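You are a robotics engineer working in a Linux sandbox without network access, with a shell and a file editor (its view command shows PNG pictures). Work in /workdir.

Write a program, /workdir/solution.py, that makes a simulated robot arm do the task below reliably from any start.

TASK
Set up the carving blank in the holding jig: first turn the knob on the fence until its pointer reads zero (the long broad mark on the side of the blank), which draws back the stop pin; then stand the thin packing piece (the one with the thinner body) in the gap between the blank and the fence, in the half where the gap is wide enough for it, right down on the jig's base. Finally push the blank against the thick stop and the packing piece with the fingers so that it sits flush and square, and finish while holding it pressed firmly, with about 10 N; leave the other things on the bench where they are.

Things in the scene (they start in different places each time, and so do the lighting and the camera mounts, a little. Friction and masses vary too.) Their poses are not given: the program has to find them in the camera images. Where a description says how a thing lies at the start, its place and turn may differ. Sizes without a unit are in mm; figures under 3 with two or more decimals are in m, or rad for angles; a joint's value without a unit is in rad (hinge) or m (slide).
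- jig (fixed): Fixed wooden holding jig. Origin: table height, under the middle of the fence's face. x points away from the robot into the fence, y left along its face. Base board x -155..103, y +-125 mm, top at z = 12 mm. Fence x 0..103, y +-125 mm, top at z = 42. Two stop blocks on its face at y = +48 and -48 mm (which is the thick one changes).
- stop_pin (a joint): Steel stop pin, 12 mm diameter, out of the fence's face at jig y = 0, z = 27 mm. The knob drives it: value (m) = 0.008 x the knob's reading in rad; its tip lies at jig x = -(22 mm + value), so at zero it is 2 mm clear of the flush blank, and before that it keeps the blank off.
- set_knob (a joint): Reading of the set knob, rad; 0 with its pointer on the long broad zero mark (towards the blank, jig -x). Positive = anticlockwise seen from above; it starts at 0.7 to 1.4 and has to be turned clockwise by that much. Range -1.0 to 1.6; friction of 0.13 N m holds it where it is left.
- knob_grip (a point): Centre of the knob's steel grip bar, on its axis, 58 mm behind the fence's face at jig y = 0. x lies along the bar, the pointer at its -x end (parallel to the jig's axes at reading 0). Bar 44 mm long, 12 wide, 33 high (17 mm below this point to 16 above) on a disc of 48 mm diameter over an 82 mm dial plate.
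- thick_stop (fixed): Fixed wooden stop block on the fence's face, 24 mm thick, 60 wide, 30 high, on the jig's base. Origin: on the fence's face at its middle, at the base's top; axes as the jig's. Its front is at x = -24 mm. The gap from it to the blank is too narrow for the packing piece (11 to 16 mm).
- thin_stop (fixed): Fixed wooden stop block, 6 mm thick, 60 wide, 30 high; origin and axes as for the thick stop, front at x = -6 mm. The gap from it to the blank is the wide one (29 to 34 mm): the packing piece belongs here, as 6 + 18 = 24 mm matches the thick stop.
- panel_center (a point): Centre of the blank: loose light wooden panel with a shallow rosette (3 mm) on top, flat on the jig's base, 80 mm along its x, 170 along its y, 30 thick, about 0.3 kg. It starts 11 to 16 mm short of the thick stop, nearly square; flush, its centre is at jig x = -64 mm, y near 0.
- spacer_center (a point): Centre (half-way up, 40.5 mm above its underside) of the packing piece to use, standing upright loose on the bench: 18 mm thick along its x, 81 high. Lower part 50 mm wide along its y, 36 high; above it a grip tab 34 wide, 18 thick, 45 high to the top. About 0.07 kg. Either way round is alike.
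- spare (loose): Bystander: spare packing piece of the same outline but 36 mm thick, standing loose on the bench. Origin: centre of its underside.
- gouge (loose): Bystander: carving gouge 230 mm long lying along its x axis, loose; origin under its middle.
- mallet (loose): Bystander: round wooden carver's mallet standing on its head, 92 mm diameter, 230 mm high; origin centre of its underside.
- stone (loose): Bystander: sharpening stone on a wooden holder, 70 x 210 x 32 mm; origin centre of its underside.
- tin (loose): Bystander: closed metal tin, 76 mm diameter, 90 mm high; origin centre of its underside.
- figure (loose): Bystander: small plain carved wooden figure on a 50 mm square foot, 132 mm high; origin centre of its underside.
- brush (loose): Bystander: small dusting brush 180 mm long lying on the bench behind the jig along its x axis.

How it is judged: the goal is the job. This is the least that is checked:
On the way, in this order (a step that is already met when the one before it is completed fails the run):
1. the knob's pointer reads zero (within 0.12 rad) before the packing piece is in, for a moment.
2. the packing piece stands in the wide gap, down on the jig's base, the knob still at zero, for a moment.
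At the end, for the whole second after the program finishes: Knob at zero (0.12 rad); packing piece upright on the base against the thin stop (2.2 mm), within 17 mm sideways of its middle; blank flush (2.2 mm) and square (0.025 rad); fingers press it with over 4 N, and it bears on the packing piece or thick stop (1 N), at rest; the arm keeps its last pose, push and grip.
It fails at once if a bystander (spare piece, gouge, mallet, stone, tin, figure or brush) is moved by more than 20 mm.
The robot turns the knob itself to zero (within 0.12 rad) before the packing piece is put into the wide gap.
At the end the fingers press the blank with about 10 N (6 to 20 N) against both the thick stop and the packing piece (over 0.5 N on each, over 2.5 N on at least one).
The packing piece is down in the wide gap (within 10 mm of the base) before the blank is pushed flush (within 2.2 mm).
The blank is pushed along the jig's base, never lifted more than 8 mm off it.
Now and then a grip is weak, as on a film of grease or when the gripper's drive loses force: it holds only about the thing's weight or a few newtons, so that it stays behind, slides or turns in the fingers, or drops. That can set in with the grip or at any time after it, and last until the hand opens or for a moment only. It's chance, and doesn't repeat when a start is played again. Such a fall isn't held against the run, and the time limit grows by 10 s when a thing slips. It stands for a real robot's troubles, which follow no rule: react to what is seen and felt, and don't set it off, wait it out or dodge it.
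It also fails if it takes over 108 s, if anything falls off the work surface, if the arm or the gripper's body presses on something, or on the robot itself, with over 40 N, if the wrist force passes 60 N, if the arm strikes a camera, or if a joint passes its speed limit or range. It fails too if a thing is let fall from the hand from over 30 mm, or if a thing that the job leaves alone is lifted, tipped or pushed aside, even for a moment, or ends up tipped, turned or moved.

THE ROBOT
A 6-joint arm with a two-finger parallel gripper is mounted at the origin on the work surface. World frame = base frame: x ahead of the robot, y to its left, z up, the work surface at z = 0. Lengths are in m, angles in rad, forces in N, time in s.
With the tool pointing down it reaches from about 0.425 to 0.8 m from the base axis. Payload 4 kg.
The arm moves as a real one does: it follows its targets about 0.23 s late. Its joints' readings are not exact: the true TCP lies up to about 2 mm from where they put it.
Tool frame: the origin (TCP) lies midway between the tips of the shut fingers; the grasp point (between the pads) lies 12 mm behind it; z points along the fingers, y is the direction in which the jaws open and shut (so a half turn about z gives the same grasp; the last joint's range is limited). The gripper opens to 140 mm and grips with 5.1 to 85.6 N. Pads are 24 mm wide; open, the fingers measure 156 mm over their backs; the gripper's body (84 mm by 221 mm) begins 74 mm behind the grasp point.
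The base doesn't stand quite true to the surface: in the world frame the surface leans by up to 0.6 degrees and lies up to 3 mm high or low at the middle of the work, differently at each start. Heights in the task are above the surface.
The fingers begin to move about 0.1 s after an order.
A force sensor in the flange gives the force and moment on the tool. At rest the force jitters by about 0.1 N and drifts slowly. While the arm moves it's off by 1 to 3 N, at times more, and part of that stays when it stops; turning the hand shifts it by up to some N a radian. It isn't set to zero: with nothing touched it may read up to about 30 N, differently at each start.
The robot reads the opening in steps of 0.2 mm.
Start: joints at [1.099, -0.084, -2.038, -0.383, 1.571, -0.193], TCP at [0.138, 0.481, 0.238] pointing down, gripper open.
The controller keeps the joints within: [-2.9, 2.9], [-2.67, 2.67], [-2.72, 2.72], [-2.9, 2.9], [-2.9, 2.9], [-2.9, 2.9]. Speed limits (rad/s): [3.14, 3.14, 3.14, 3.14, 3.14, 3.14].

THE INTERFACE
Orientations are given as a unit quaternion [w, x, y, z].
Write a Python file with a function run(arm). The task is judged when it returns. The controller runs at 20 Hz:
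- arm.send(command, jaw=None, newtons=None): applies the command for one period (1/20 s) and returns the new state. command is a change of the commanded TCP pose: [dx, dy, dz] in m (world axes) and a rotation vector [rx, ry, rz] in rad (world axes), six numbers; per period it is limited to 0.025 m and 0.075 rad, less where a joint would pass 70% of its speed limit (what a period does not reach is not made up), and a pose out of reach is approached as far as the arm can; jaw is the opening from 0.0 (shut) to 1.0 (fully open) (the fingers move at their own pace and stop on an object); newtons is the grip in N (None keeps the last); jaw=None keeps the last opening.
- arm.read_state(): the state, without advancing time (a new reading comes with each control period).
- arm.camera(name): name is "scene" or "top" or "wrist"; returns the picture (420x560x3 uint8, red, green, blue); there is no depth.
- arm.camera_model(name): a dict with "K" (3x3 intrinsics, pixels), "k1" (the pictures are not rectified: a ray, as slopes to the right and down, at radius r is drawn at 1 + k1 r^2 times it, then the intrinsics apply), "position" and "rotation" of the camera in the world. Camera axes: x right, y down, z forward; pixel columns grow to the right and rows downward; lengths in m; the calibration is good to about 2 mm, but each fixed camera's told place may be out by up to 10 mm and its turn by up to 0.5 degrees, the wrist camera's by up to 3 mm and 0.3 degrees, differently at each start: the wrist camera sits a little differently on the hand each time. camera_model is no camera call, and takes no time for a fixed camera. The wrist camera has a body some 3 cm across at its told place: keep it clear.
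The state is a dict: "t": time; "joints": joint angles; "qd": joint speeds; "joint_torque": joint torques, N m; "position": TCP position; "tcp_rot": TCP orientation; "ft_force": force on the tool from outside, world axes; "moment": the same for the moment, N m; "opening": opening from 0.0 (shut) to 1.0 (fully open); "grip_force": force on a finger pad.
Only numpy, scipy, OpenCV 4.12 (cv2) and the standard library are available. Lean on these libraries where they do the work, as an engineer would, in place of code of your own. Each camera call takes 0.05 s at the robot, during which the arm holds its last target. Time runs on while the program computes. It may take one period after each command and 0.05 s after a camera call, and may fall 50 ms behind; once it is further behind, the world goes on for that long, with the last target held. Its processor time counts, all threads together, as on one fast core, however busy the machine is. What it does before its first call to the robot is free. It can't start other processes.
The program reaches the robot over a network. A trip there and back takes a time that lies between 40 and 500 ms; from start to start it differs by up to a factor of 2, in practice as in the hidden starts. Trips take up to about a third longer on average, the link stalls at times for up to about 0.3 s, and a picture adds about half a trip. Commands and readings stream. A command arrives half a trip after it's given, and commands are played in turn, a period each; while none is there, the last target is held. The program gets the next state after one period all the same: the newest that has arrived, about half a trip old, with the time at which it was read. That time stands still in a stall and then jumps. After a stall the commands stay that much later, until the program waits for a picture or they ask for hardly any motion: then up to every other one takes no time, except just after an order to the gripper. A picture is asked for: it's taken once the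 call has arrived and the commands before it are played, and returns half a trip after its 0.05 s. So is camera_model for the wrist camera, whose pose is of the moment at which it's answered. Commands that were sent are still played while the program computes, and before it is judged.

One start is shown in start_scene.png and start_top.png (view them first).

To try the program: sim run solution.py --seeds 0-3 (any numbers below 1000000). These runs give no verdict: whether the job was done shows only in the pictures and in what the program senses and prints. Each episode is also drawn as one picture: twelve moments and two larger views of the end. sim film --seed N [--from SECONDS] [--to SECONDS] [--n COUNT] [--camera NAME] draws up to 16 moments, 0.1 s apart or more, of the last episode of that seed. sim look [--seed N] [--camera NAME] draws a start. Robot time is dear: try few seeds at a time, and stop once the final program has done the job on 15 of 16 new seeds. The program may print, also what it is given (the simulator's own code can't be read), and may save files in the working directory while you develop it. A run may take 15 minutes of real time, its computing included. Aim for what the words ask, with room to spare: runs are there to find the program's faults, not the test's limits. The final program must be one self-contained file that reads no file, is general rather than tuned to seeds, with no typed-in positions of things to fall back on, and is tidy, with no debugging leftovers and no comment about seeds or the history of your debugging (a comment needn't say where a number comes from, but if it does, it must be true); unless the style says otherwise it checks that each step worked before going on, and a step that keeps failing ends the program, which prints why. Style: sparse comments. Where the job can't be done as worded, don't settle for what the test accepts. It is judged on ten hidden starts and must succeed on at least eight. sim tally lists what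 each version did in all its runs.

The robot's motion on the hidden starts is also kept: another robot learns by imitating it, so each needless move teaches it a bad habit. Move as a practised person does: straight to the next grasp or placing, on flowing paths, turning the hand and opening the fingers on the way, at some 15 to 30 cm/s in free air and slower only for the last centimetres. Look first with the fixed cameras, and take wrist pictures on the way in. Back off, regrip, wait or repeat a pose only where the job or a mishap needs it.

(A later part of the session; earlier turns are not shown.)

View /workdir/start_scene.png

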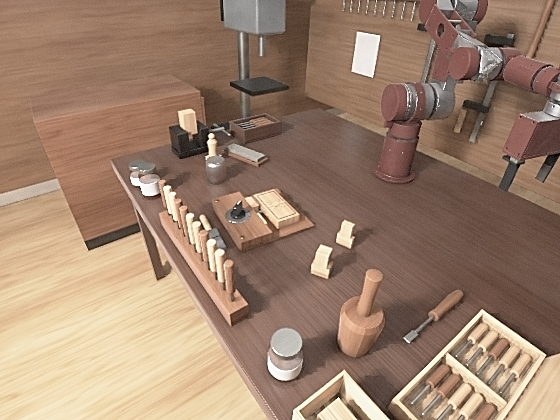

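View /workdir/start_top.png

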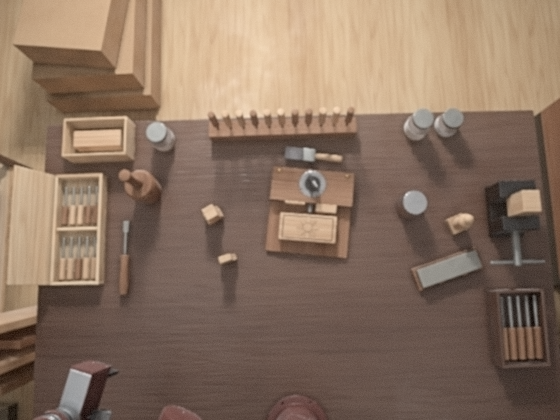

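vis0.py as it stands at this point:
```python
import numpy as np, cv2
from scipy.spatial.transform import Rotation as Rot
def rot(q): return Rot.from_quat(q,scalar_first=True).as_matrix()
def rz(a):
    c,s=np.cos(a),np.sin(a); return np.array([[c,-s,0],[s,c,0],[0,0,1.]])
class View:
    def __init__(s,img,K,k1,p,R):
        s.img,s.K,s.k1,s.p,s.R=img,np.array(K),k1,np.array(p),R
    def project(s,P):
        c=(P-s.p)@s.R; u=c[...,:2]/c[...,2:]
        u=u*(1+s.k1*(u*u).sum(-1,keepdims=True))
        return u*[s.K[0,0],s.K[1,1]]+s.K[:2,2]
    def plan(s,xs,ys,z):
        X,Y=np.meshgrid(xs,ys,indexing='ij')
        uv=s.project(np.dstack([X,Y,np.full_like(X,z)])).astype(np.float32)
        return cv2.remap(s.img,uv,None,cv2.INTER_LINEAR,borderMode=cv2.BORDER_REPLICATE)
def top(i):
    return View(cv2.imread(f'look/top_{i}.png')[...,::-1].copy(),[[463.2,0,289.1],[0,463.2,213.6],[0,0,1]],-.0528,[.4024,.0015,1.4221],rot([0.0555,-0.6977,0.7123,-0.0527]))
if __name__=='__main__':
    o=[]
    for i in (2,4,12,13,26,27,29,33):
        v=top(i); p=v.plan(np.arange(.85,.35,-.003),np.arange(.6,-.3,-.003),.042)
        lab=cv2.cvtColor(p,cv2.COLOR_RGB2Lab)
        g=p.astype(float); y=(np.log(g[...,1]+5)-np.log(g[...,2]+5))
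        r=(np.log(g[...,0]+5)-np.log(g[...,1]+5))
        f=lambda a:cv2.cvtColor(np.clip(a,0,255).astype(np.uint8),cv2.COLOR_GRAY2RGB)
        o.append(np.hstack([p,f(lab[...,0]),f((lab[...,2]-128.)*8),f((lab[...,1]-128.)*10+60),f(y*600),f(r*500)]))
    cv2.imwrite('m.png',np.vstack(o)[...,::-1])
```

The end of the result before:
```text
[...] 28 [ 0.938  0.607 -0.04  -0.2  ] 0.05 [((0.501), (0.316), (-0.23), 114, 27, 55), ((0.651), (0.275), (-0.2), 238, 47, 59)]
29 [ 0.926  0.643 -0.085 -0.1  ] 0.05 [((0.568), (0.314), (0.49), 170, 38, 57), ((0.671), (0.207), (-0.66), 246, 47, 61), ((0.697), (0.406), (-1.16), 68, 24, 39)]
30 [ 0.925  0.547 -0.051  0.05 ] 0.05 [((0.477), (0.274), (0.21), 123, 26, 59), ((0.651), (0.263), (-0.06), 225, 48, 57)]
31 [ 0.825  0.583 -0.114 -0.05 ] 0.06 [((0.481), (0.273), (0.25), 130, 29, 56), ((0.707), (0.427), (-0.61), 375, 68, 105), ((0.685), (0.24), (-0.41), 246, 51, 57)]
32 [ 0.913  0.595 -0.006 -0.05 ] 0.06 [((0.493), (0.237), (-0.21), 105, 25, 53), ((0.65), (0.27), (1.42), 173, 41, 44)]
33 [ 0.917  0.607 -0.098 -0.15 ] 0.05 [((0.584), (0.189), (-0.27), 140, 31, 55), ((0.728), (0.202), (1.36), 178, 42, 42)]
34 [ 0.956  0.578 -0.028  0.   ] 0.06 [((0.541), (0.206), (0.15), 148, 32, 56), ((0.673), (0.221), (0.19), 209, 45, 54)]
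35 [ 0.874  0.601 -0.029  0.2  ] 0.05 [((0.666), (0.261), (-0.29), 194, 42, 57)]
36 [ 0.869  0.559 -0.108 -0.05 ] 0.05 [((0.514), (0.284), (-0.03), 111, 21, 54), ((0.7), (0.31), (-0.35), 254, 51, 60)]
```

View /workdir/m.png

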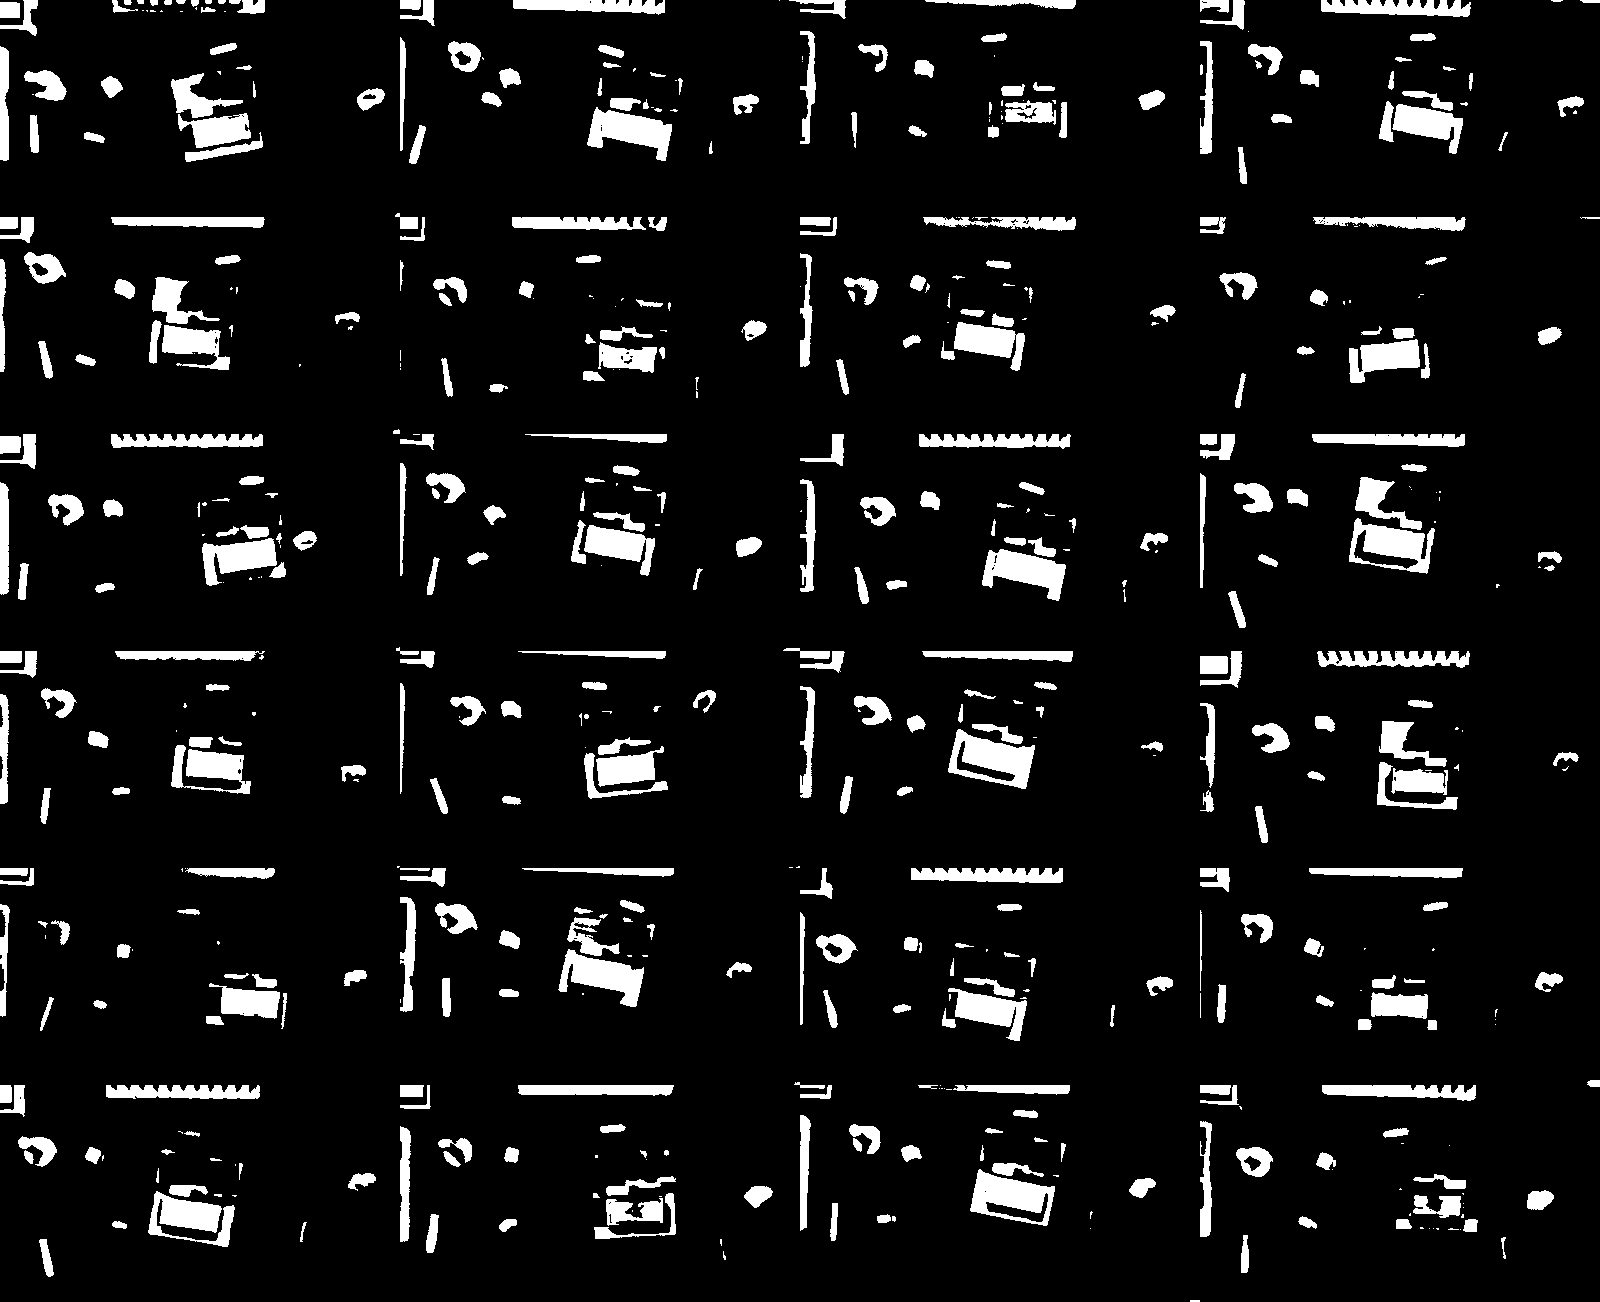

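```bash
cd /workdir; (sed -n '1,/^def top/p' vis0.py | head -n -1; sed -n '2,/^if __name__/p' vis1.py | head -n -1; cat <<'E'
import pickle
def down(a): return rz(a)@np.diag([1.,-1,-1])
def run(arm):
    np.set_printoptions(precision=4,suppress=True)
    log=[];pics=[]
    def pic(n):
        s0=arm.read_state(); im=arm.camera(n); s1=arm.read_state(); m=arm.camera_model(n); s2=arm.read_state()
        pics.append((n,im,m,s0,s1,s2)); return View(im,m['K'],m['k1'],m['position'],rot(m['rotation']))
    v=pic('top'); pic('scene'); pic('wrist')
    _,jx,jy,ja=coarse_jig(v)
    B=[b for b in blobs(v)[0] if .35<b[0]<.62 and .18<b[1]<.4][0]
    s=arm.read_state(); C=[np.array(s['position']),rot(s['tcp_rot'])]
    def go(p,R,T,w=8,jaw=None):
        n=int(T*20); p0,R0=C; dp=np.array(p)-p0; rv=Rot.from_matrix(R@R0.T).as_rotvec(); u0=0
        for i in range(1,n+w+1):
            x=min(i/n,1); u=x**3*(10-15*x+6*x*x)
            s=arm.send(np.r_[dp,rv]*(u-u0),jaw=jaw); u0=u; log.append((p0+dp*u,Rot.from_rotvec(rv*u).as_matrix()@R0,s))
        C[:]=np.array(p),R
    J=lambda x,y,z:np.array([jx,jy,0])+rz(ja)@[x,y,z]
    go(J(.058,0,.17),down(ja+1.05),3.2,jaw=.4); pic('wrist')
    go(J(.058,0,.12),down(ja+1.05),.8); pic('wrist')
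    go(J(.058,0,.12),down(ja),1.6); pic('wrist')
    go([B[0],B[1],.15],down(B[2]),2.2); pic('wrist')
    go([B[0],B[1],.11],down(B[2]),.8,w=0); pic('wrist')
    go(J(-.02,-.048,.12),down(ja),2.2,jaw=0); pic('wrist')
    pickle.dump((log,pics,(jx,jy,ja),B),open('d/e1.pk','wb'))
E
) > e1.py; sim run e1.py --seeds 1
cat > a1.py <<'E'
from vis0 import *
import pickle
np.set_printoptions(precision=4,suppress=True,linewidth=200)
log,pics,j,B=pickle.load(open('d/e1.pk','rb'))
for n,im,m,s0,s1,s2 in pics[2:]:
    R=rot(s2['tcp_rot']); print(s0['t'],s1['t'],s2['t'],R.T@(m['position']-s2['position']),Rot.from_matrix(R.T@rot(m['rotation'])).as_rotvec(),s1['position']-s2['position'])
for p,R,s in log[::3]: print(round(s['t'],3),p,(s['position']-p)*1000,Rot.from_matrix(rot(s['tcp_rot'])@R.T).as_rotvec(),s['ft_force'].round(1),round(s['opening'],3))
im=[p[1] for p in pics[3:]]
cv2.imwrite('m.png',np.vstack([np.hstack(im[:3]),np.hstack(im[3:])])[...,::-1])
E
python3 a1.py
```

View /workdir/m.png

```text
seed 1: ran (18.7 s, 0.07 s of it while the program computed)
  peaks (forces smoothed over 0.04 s; joint_speed as a share of its limit): {'wrist_N': 1.05, 'joint_speed': 0.37}
seed 1 drawn, picture: /workdir/pics/film_2_1.png
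1 run
0.5833 0.925 1.1083 [ 0.08   -0.0061 -0.18  ] [-0.2101 -0.2089  1.5597] [ 0. -0. -0.]
4.7833 5.125 5.3083 [ 0.08   -0.0061 -0.18  ] [-0.2101 -0.2089  1.5597] [-0.0001  0.0001  0.    ]
6.5167 6.85 7.0583 [ 0.08   -0.0061 -0.18  ] [-0.2101 -0.2089  1.5597] [ 0.0001 -0.      0.0003]
9.0667 9.4083 9.6083 [ 0.08   -0.0061 -0.18  ] [-0.2101 -0.2089  1.5597] [-0.     -0.     -0.0001]
12.2083 12.55 12.775 [ 0.08  -0.006 -0.18 ] [-0.2101 -0.2089  1.5597] [ 0.0001 -0.0002  0.    ]
13.5583 13.925 14.1167 [ 0.08   -0.0061 -0.18  ] [-0.2101 -0.2089  1.5597] [-0.0003 -0.0001  0.0012]
16.7167 17.1083 17.3083 [ 0.08   -0.0061 -0.18  ] [-0.2101 -0.2089  1.5597] [-0.      0.0002  0.    ]
1.233 [0.1359 0.4763 0.2326] [-0.0174  0.0141 -0.0034] [-0.  0. -0.] [  1.7 -12.6  -5.9] 1.0
1.383 [0.137  0.4752 0.2325] [-1.117   1.15    0.1407] [-0.      0.      0.0001] [  2.  -12.4  -5.8] 1.0
1.533 [0.1414 0.4706 0.2319] [-5.5629  5.7139  0.6897] [-0.0001  0.0001  0.0004] [  1.8 -12.4  -5.5] 0.956
1.675 [0.1508 0.4609 0.2307] [-14.8446  15.4219   2.1897] [ 0.0003 -0.0001  0.0015] [  1.5 -12.5  -6.2] 0.751
1.833 [0.1663 0.445  0.2288] [-27.4184  31.8223   7.0076] [ 0.0067 -0.0032  0.0029] [  1.3 -12.5  -5.8] 0.5
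1.975 [0.188  0.4227 0.2261] [-43.8543  50.8928  11.1128] [ 0.0102 -0.005   0.0043] [  1.5 -11.7  -5.5] 0.406
2.125 [0.216  0.3939 0.2226] [-62.1773  70.1273  13.5799] [ 0.0102 -0.005   0.0057] [  1.2 -11.4  -5.6] 0.4
2.275 [0.2495 0.3594 0.2185] [-80.2889  89.3787  16.2554] [ 0.0104 -0.0052  0.007 ] [  2.2 -11.5  -5.1] 0.4
2.433 [0.2877 0.3202 0.2137] [-95.6739 105.7766  18.4673] [ 0.0103 -0.0053  0.0083] [  0.7 -12.6  -5.8] 0.4
2.575 [0.3294 0.2773 0.2086] [-111.1132  122.3431   20.6795] [ 0.01   -0.0057  0.0097] [  1.5 -10.8  -6. ] 0.4
2.708 [0.3731 0.2324 0.2031] [-125.6103  137.9934   22.7013] [ 0.0098 -0.0061  0.0109] [  1.6 -13.   -5.1] 0.4
2.875 [0.4173 0.187  0.1976] [-128.2117  141.6475   23.2044] [ 0.0098 -0.0067  0.011 ] [  1.3 -11.1  -6. ] 0.4
3.025 [0.4605 0.1426 0.1923] [-130.2558  144.7012   24.196 ] [ 0.0103 -0.0083  0.0109] [  1.9 -12.8  -5.4] 0.4
3.175 [0.5011 0.1008 0.1872] [-128.5974  142.4206   23.1818] [ 0.009  -0.0067  0.0101] [  1.8 -12.7  -6.1] 0.4
3.325 [0.5379 0.063  0.1827] [-121.8147  135.62     22.7147] [ 0.0088 -0.0068  0.0091] [  1.4 -11.8  -6.3] 0.4
3.483 [0.5697 0.0303 0.1787] [-108.8777  121.7626   21.1097] [ 0.0087 -0.0059  0.0076] [  2.4 -12.3  -6.4] 0.4
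3.633 [0.5956 0.0036 0.1755] [-94.9046 106.54    19.1703] [ 0.0089 -0.0051  0.0062] [  2.4 -12.6  -6.9] 0.4
3.783 [ 0.6152 -0.0165  0.1731] [-78.3817  88.4937  16.6293] [ 0.0093 -0.0043  0.0046] [  2.5 -12.   -5.5] 0.4
3.925 [ 0.6286 -0.0303  0.1714] [-61.6093  70.5873  14.3181] [ 0.0097 -0.0053  0.0031] [  1.3 -12.8  -6.8] 0.4
4.067 [ 0.6362 -0.0381  0.1704] [-44.5892  52.0687  11.4565] [ 0.0102 -0.0048  0.0016] [  2.5 -11.8  -5.7] 0.4
4.233 [ 0.6393 -0.0413  0.1701] [-25.5747  31.5683   8.332 ] [ 0.0109 -0.0044 -0.    ] [  2.4 -13.4  -6.1] 0.4
4.375 [ 0.6398 -0.0418  0.17  ] [-13.1175  18.218    6.2898] [ 0.0113 -0.0043 -0.001 ] [  2.3 -12.8  -5.2] 0.4
4.525 [ 0.6398 -0.0418  0.17  ] [-4.5267  9.8149  5.464 ] [ 0.012  -0.0049 -0.001 ] [  2.7 -12.4  -5.9] 0.4
4.683 [ 0.6398 -0.0418  0.17  ] [0.0457 6.1338 5.7587] [ 0.0121 -0.0063 -0.0002] [  1.9 -12.4  -5.9] 0.4
5.358 [ 0.6398 -0.0418  0.1699] [2.2061 4.3022 6.0093] [ 0.0123 -0.007  -0.    ] [  1.7 -12.1  -5.5] 0.4
5.508 [ 0.6398 -0.0418  0.1648] [ 2.2254  4.2707 11.0719] [ 0.0123 -0.007  -0.0001] [  1.8 -12.4  -5.5] 0.4
5.667 [ 0.6398 -0.0418  0.1508] [ 2.2297  4.2568 25.0552] [ 0.0123 -0.0069 -0.0001] [  1.4 -12.5  -5.3] 0.4
5.792 [ 0.6398 -0.0418  0.1338] [ 2.6618  4.1876 41.3448] [ 0.0121 -0.0079 -0.    ] [  1.6 -12.6  -5.3] 0.4
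5.958 [ 0.6398 -0.0418  0.1224] [ 2.7871  4.1682 44.2424] [ 0.012  -0.0084 -0.    ] [  1.4 -12.6  -5.3] 0.4
6.1 [ 0.6398 -0.0418  0.12  ] [ 2.2038  4.2679 32.8361] [ 0.0125 -0.006  -0.0001] [  1.6 -12.3  -5.4] 0.4
6.267 [ 0.6398 -0.0418  0.12  ] [ 1.9571  4.3051 17.5748] [ 0.0127 -0.0051 -0.0001] [  1.6 -12.4  -5.5] 0.4
6.417 [ 0.6398 -0.0418  0.12  ] [1.9357 4.295  9.5059] [ 0.0126 -0.0053 -0.0001] [  1.9 -12.5  -5.7] 0.4
7.108 [ 0.6398 -0.0418  0.12  ] [2.2754 4.2451 5.9912] [ 0.0122 -0.0071  0.0002] [  2.3 -12.2  -5.2] 0.4
7.267 [ 0.6398 -0.0418  0.12  ] [2.2579 4.2493 5.9407] [ 0.0122 -0.0071  0.0168] [  2.3 -12.6  -5.3] 0.4
7.417 [ 0.6398 -0.0418  0.12  ] [2.2473 4.2564 5.9142] [ 0.012  -0.0075  0.0769] [  1.9 -12.7  -5.5] 0.4
7.558 [ 0.6398 -0.0418  0.12  ] [2.2437 4.2595 5.9035] [ 0.0116 -0.0082  0.1839] [  2.1 -12.8  -5.3] 0.4
7.717 [ 0.6398 -0.0418  0.12  ] [2.2378 4.2587 5.8581] [ 0.0109 -0.0092  0.3085] [  2.  -12.7  -4.9] 0.4
7.858 [ 0.6398 -0.0418  0.12  ] [2.2236 4.2611 5.7626] [ 0.0101 -0.0105  0.4232] [  1.4 -13.   -5.6] 0.4
8.017 [ 0.6398 -0.0418  0.12  ] [2.1973 4.1635 5.6185] [ 0.0089 -0.0118  0.4821] [  0.8 -12.7  -4.7] 0.4
8.167 [ 0.6398 -0.0418  0.12  ] [2.1335 3.8437 5.4584] [ 0.0071 -0.0126  0.4843] [  0.6 -13.5  -5.6] 0.4
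8.308 [ 0.6398 -0.0418  0.12  ] [2.0832 3.6458 5.3373] [ 0.0053 -0.013   0.4335] [ -1.  -13.   -5.1] 0.4
8.467 [ 0.6398 -0.0418  0.12  ] [2.0632 3.6374 5.2637] [ 0.0037 -0.0132  0.3152] [ -1.4 -13.5  -5.6] 0.4
8.617 [ 0.6398 -0.0418  0.12  ] [2.0654 3.6534 5.253 ] [ 0.0026 -0.0133  0.1886] [ -2.2 -12.7  -5.9] 0.4
8.758 [ 0.6398 -0.0418  0.12  ] [2.0685 3.6508 5.2668] [ 0.0019 -0.0133  0.0914] [ -2.3 -13.   -5.4] 0.4
8.9 [ 0.6398 -0.0418  0.12  ] [2.0753 3.6605 5.2853] [ 0.0014 -0.0134  0.0349] [ -3.  -13.   -5.3] 0.4
9.067 [ 0.6398 -0.0418  0.12  ] [2.0744 3.8547 5.3025] [ 0.0008 -0.0133  0.009 ] [ -3.1 -12.8  -5.6] 0.4
9.767 [ 0.6394 -0.0408  0.1201] [2.6502 3.2425 5.7745] [ 0.0001 -0.014   0.0012] [ -2.8 -13.   -5.4] 0.4
9.917 [ 0.6367 -0.0345  0.1206] [ 5.3419 -3.0413  5.2633] [ 0.     -0.0141  0.0091] [ -3.1 -13.2  -5.6] 0.4
10.058 [ 0.6305 -0.0198  0.1218] [ 11.4961 -17.4869   4.1177] [-0.0002 -0.0142  0.0267] [ -2.9 -13.1  -5.5] 0.4
10.2 [0.6202 0.0043 0.1239] [ 20.6516 -39.203    2.2214] [-0.0005 -0.0141  0.0534] [ -2.3 -13.6  -5.3] 0.4
10.367 [0.6061 0.0372 0.1266] [ 30.8179 -63.0195   0.2598] [-0.0009 -0.0141  0.0827] [ -2.5 -14.1  -5.6] 0.4
10.508 [0.589  0.0773 0.13  ] [ 41.3635 -87.1618  -1.6493] [-0.0014 -0.0142  0.1134] [ -2.  -14.4  -6.2] 0.4
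10.667 [0.5701 0.1217 0.1337] [  49.2136 -104.5644   -2.8629] [-0.002  -0.0144  0.1356] [ -3.5 -13.6  -5.7] 0.4
10.817 [0.5507 0.1672 0.1375] [  54.865  -116.5484   -3.6058] [-0.0026 -0.0148  0.152 ] [ -4.1 -12.3  -6. ] 0.4
10.967 [0.5323 0.2104 0.1412] [  57.0622 -120.7757   -3.7676] [-0.0033 -0.015   0.1576] [ -3.4 -12.7  -4.5] 0.4
11.117 [0.5161 0.2484 0.1444] [  55.2162 -115.2249   -3.004 ] [-0.0037 -0.0159  0.1517] [ -3.5 -13.   -5.4] 0.4
11.258 [0.5032 0.2786 0.1469] [  50.5782 -103.4956   -1.6718] [-0.0039 -0.0169  0.1381] [ -3.3 -12.   -5.2] 0.4
11.408 [0.4943 0.2995 0.1487] [ 41.4093 -82.541    0.0489] [-0.0039 -0.0166  0.1126] [ -3.6 -11.9  -7.3] 0.4
11.567 [0.4893 0.3112 0.1496] [ 28.8018 -56.0533   1.3774] [-0.0044 -0.0145  0.0797] [ -4.8 -12.2  -6.5] 0.4
11.708 [0.4876 0.3152 0.15  ] [ 18.6764 -33.0155   3.8119] [-0.0042 -0.0152  0.0511] [ -4.7 -12.4  -6.3] 0.4
11.867 [0.4874 0.3155 0.15  ] [  9.6287 -12.2513   6.1652] [-0.0039 -0.0162  0.0252] [ -5.2 -11.4  -5.5] 0.4
12.017 [0.4874 0.3155 0.15  ] [ 4.7901 -1.5317  6.6375] [-0.0045 -0.0152  0.0105] [ -3.9 -11.9  -5.8] 0.4
12.167 [0.4874 0.3155 0.15  ] [3.0412 2.2681 6.1323] [-0.0056 -0.0136  0.003 ] [ -4.6 -11.7  -6.1] 0.4
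12.875 [0.4874 0.3155 0.1494] [2.254  4.1999 6.5187] [-0.0061 -0.0128 -0.0002] [ -4.6 -11.6  -5.4] 0.4
13.025 [0.4874 0.3155 0.1428] [ 2.2408  4.2319 13.0883] [-0.0061 -0.0128 -0.0001] [ -4.9 -11.7  -5.3] 0.4
13.167 [0.4874 0.3155 0.13  ] [ 2.2298  4.2487 25.774 ] [-0.0062 -0.0126 -0.0001] [ -4.8 -11.5  -5. ] 0.4
13.325 [0.4874 0.3155 0.1172] [ 2.96    4.5894 36.6537] [-0.0053 -0.0146 -0.0001] [ -4.2 -11.3  -5. ] 0.4
13.475 [0.4874 0.3155 0.1106] [ 2.5552  4.3995 34.2727] [-0.0059 -0.0133 -0.0001] [ -5.2 -11.8  -5. ] 0.4
14.175 [0.4874 0.3155 0.11  ] [2.4009 4.3818 6.4984] [-0.0059 -0.0133 -0.0001] [ -4.7 -11.4  -5.3] 0.4
14.325 [0.488  0.3128 0.1101] [1.7898 7.0389 6.1265] [-0.0059 -0.0132 -0.003 ] [ -4.7 -11.3  -5.3] 0.4
14.45 [0.4901 0.3024 0.1103] [-0.3784 17.4081  5.7379] [-0.0059 -0.013  -0.0141] [ -5.3 -11.5  -5.3] 0.382
14.625 [0.4944 0.2815 0.1108] [-4.9017 37.7927  4.7646] [-0.0059 -0.0124 -0.0343] [ -4.7 -10.7  -5.4] 0.138
14.767 [0.5009 0.2496 0.1116] [-10.6869  65.0648   3.6226] [-0.0062 -0.0116 -0.0631] [ -4.8 -10.6  -6. ] 0.009
14.917 [0.5094 0.2078 0.1126] [-16.2212  94.6237   3.5434] [-0.0053 -0.0129 -0.0948] [ -5.1 -10.2  -5.7] 0.003
15.067 [0.5194 0.1586 0.1137] [-21.3964 121.6715   3.091 ] [-0.0047 -0.0133 -0.1239] [ -4.6 -10.7  -5.2] 0.003
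15.225 [0.5302 0.1056 0.115 ] [-24.6775 140.2765   2.85  ] [-0.004  -0.0137 -0.1439] [ -4.9 -10.9  -6.6] 0.003
15.375 [0.541  0.0526 0.1163] [-26.3612 151.3068   2.7781] [-0.0034 -0.0143 -0.1561] [ -3.4 -12.5  -6.5] 0.003
15.525 [0.551  0.0034 0.1174] [-26.0126 151.8758   2.8902] [-0.0028 -0.0147 -0.1573] [ -4.9 -10.7  -5.5] 0.003
15.658 [ 0.5595 -0.0384  0.1184] [-24.7667 147.6973   3.172 ] [-0.0023 -0.0156 -0.1535] [ -4.8 -11.1  -6.3] 0.003
15.825 [ 0.566  -0.0703  0.1192] [-20.3934 123.7932   4.0245] [-0.0025 -0.0164 -0.1308] [ -3.7 -12.6  -6.3] 0.003
15.967 [ 0.5702 -0.0912  0.1197] [-16.5896 103.5699   4.5878] [-0.0019 -0.0165 -0.108 ] [ -3.9 -13.2  -5. ] 0.003
16.117 [ 0.5724 -0.1016  0.1199] [-10.9235  73.7964   5.2091] [-0.0018 -0.0163 -0.077 ] [ -3.9 -13.6  -6.7] 0.003
16.275 [ 0.5729 -0.1043  0.12  ] [-5.2128 42.7306  5.7717] [-0.0017 -0.0159 -0.0448] [ -2.8 -12.3  -5.9] 0.003
16.425 [ 0.5729 -0.1044  0.12  ] [-1.36   21.2464  6.136 ] [-0.0015 -0.0156 -0.0223] [ -2.7 -13.6  -5.8] 0.003
16.575 [ 0.5729 -0.1044  0.12  ] [ 0.793  10.1682  6.0792] [-0.0007 -0.0149 -0.0089] [ -2.9 -12.8  -5.9] 0.003
16.717 [ 0.5729 -0.1044  0.12  ] [1.7095 6.4618 5.9405] [-0.0001 -0.0144 -0.0027] [ -3.3 -12.5  -5.6] 0.003
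```

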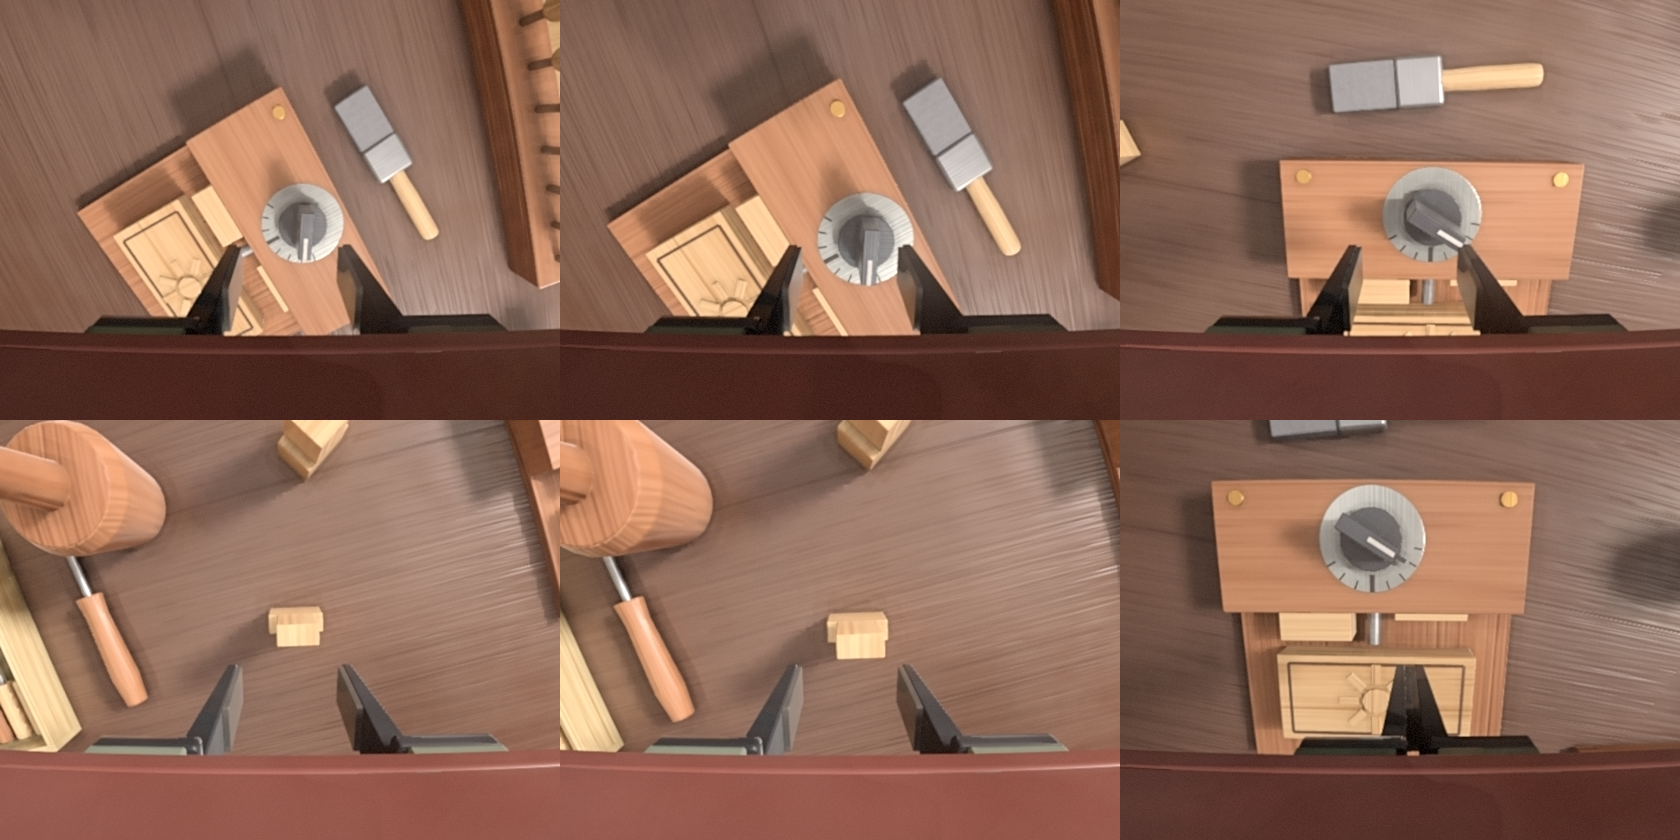

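```bash
cd /workdir; python3 -c "
import cv2,numpy as np,pickle
log,pics,j,B=pickle.load(open('d/e1.pk','rb'))
im=[p[1] for p in pics[3:]]
c=[im[0][160:290,240:370],im[1][175:305,240:370],im[2][150:280,250:380],im[5][55:185,190:320],im[3][145:275,230:360],im[4][145:275,230:360]]
c=[cv2.resize(x,None,fx=4.5,fy=4.5,interpolation=cv2.INTER_CUBIC) for x in c]
cv2.imwrite('m.png',np.vstack([np.hstack(c[:3]),np.hstack(c[3:])])[...,::-1])"
```

View /workdir/m.png

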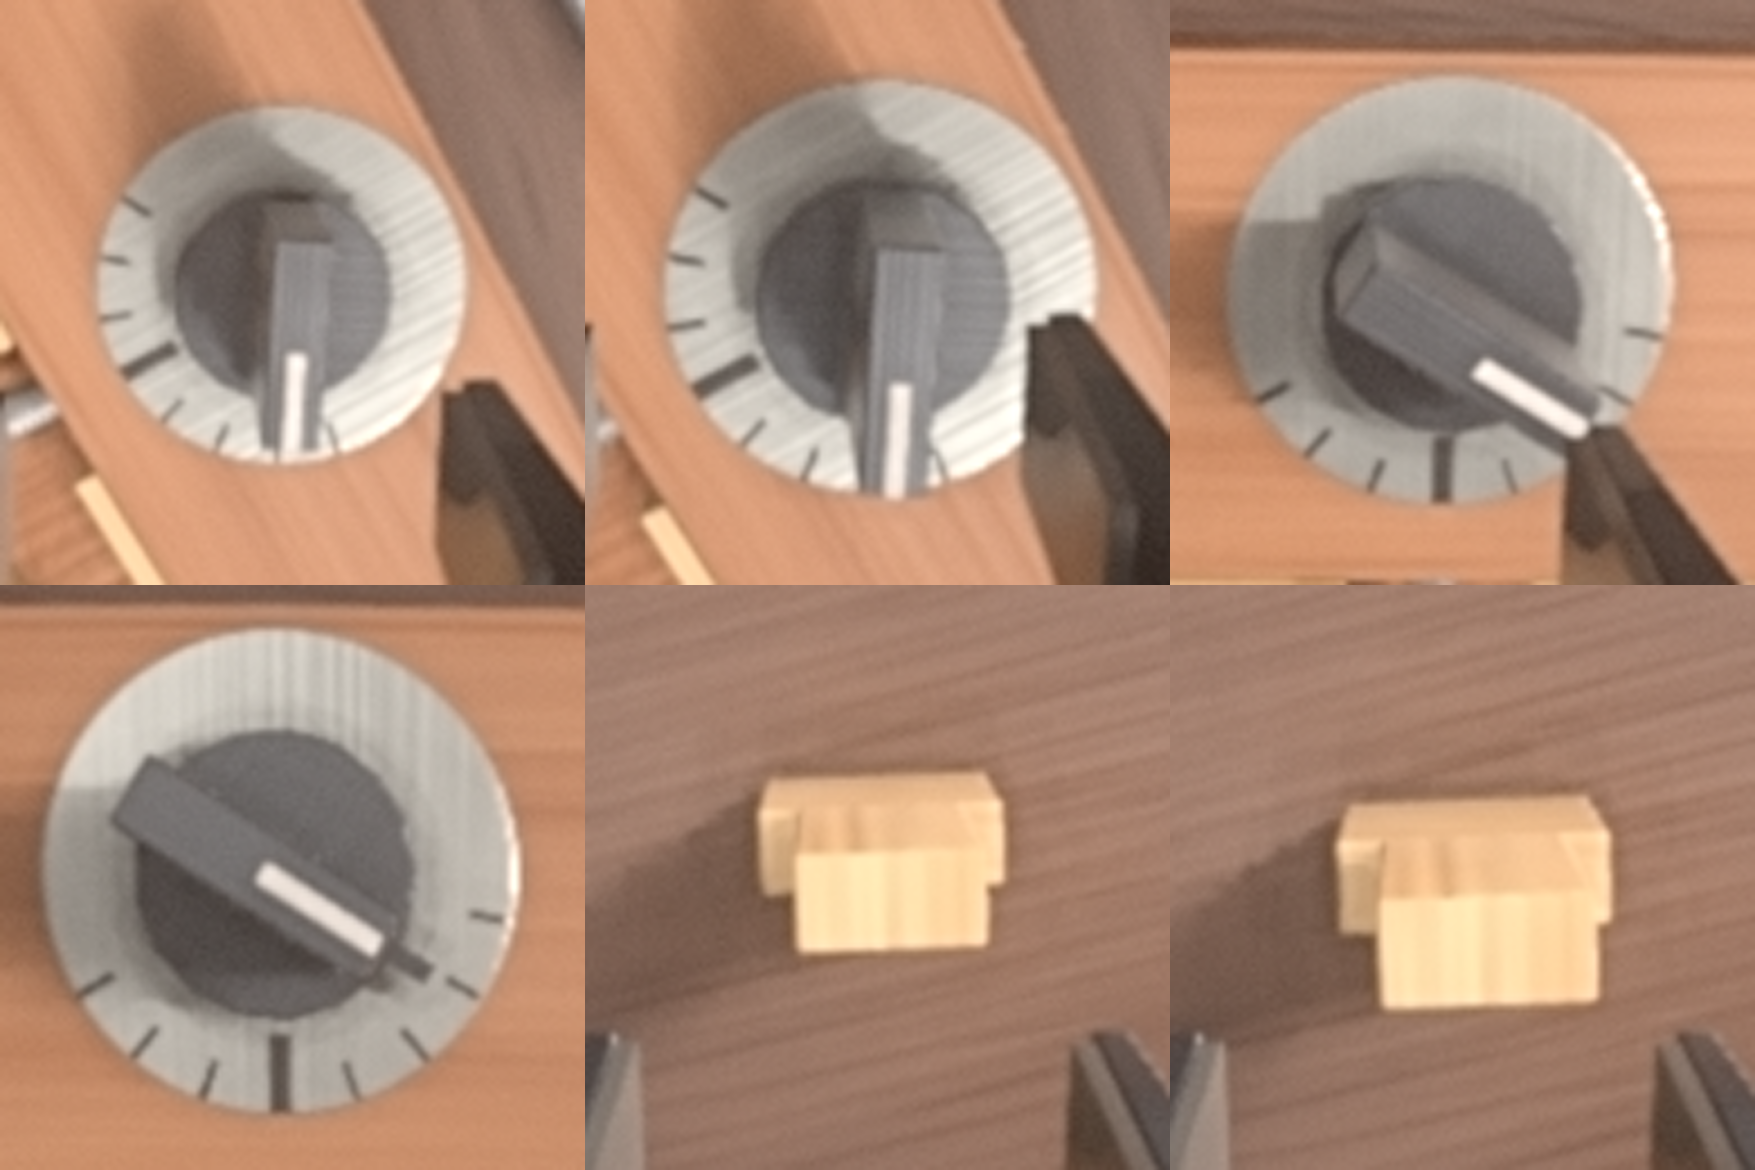

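```bash
cd /workdir; cat > a2.py <<'E'
from vis0 import *
import pickle
log,pics,j,B=pickle.load(open('d/e1.pk','rb'))
o=[]
for k in (2,3,6):
    n,im,m,s0,s1,s2=pics[k]
    v=View(im,m['K'],m['k1'],m['position'],rot(m['rotation'])); R=rot(s2['tcp_rot']); g=s2['opening']*.07
    S=3; big=cv2.resize(im,None,fx=S,fy=S,interpolation=cv2.INTER_CUBIC)
    for sg in (-1,1):
        P=np.array([[.012,sg*g,-.03],[.012,sg*g,0],[-.012,sg*g,0],[-.012,sg*g,-.03]])
        uv=(v.project(P@R.T+s2['position'])+.5)*S-.5
        cv2.polylines(big,[np.round(uv*16).astype(np.int32)],True,(0,255,0),1,cv2.LINE_AA,4)
    o.append(big[220*S:360*S])
cv2.imwrite('m.png',np.vstack(o)[...,::-1])
E
python3 a2.py
```

View /workdir/m.png

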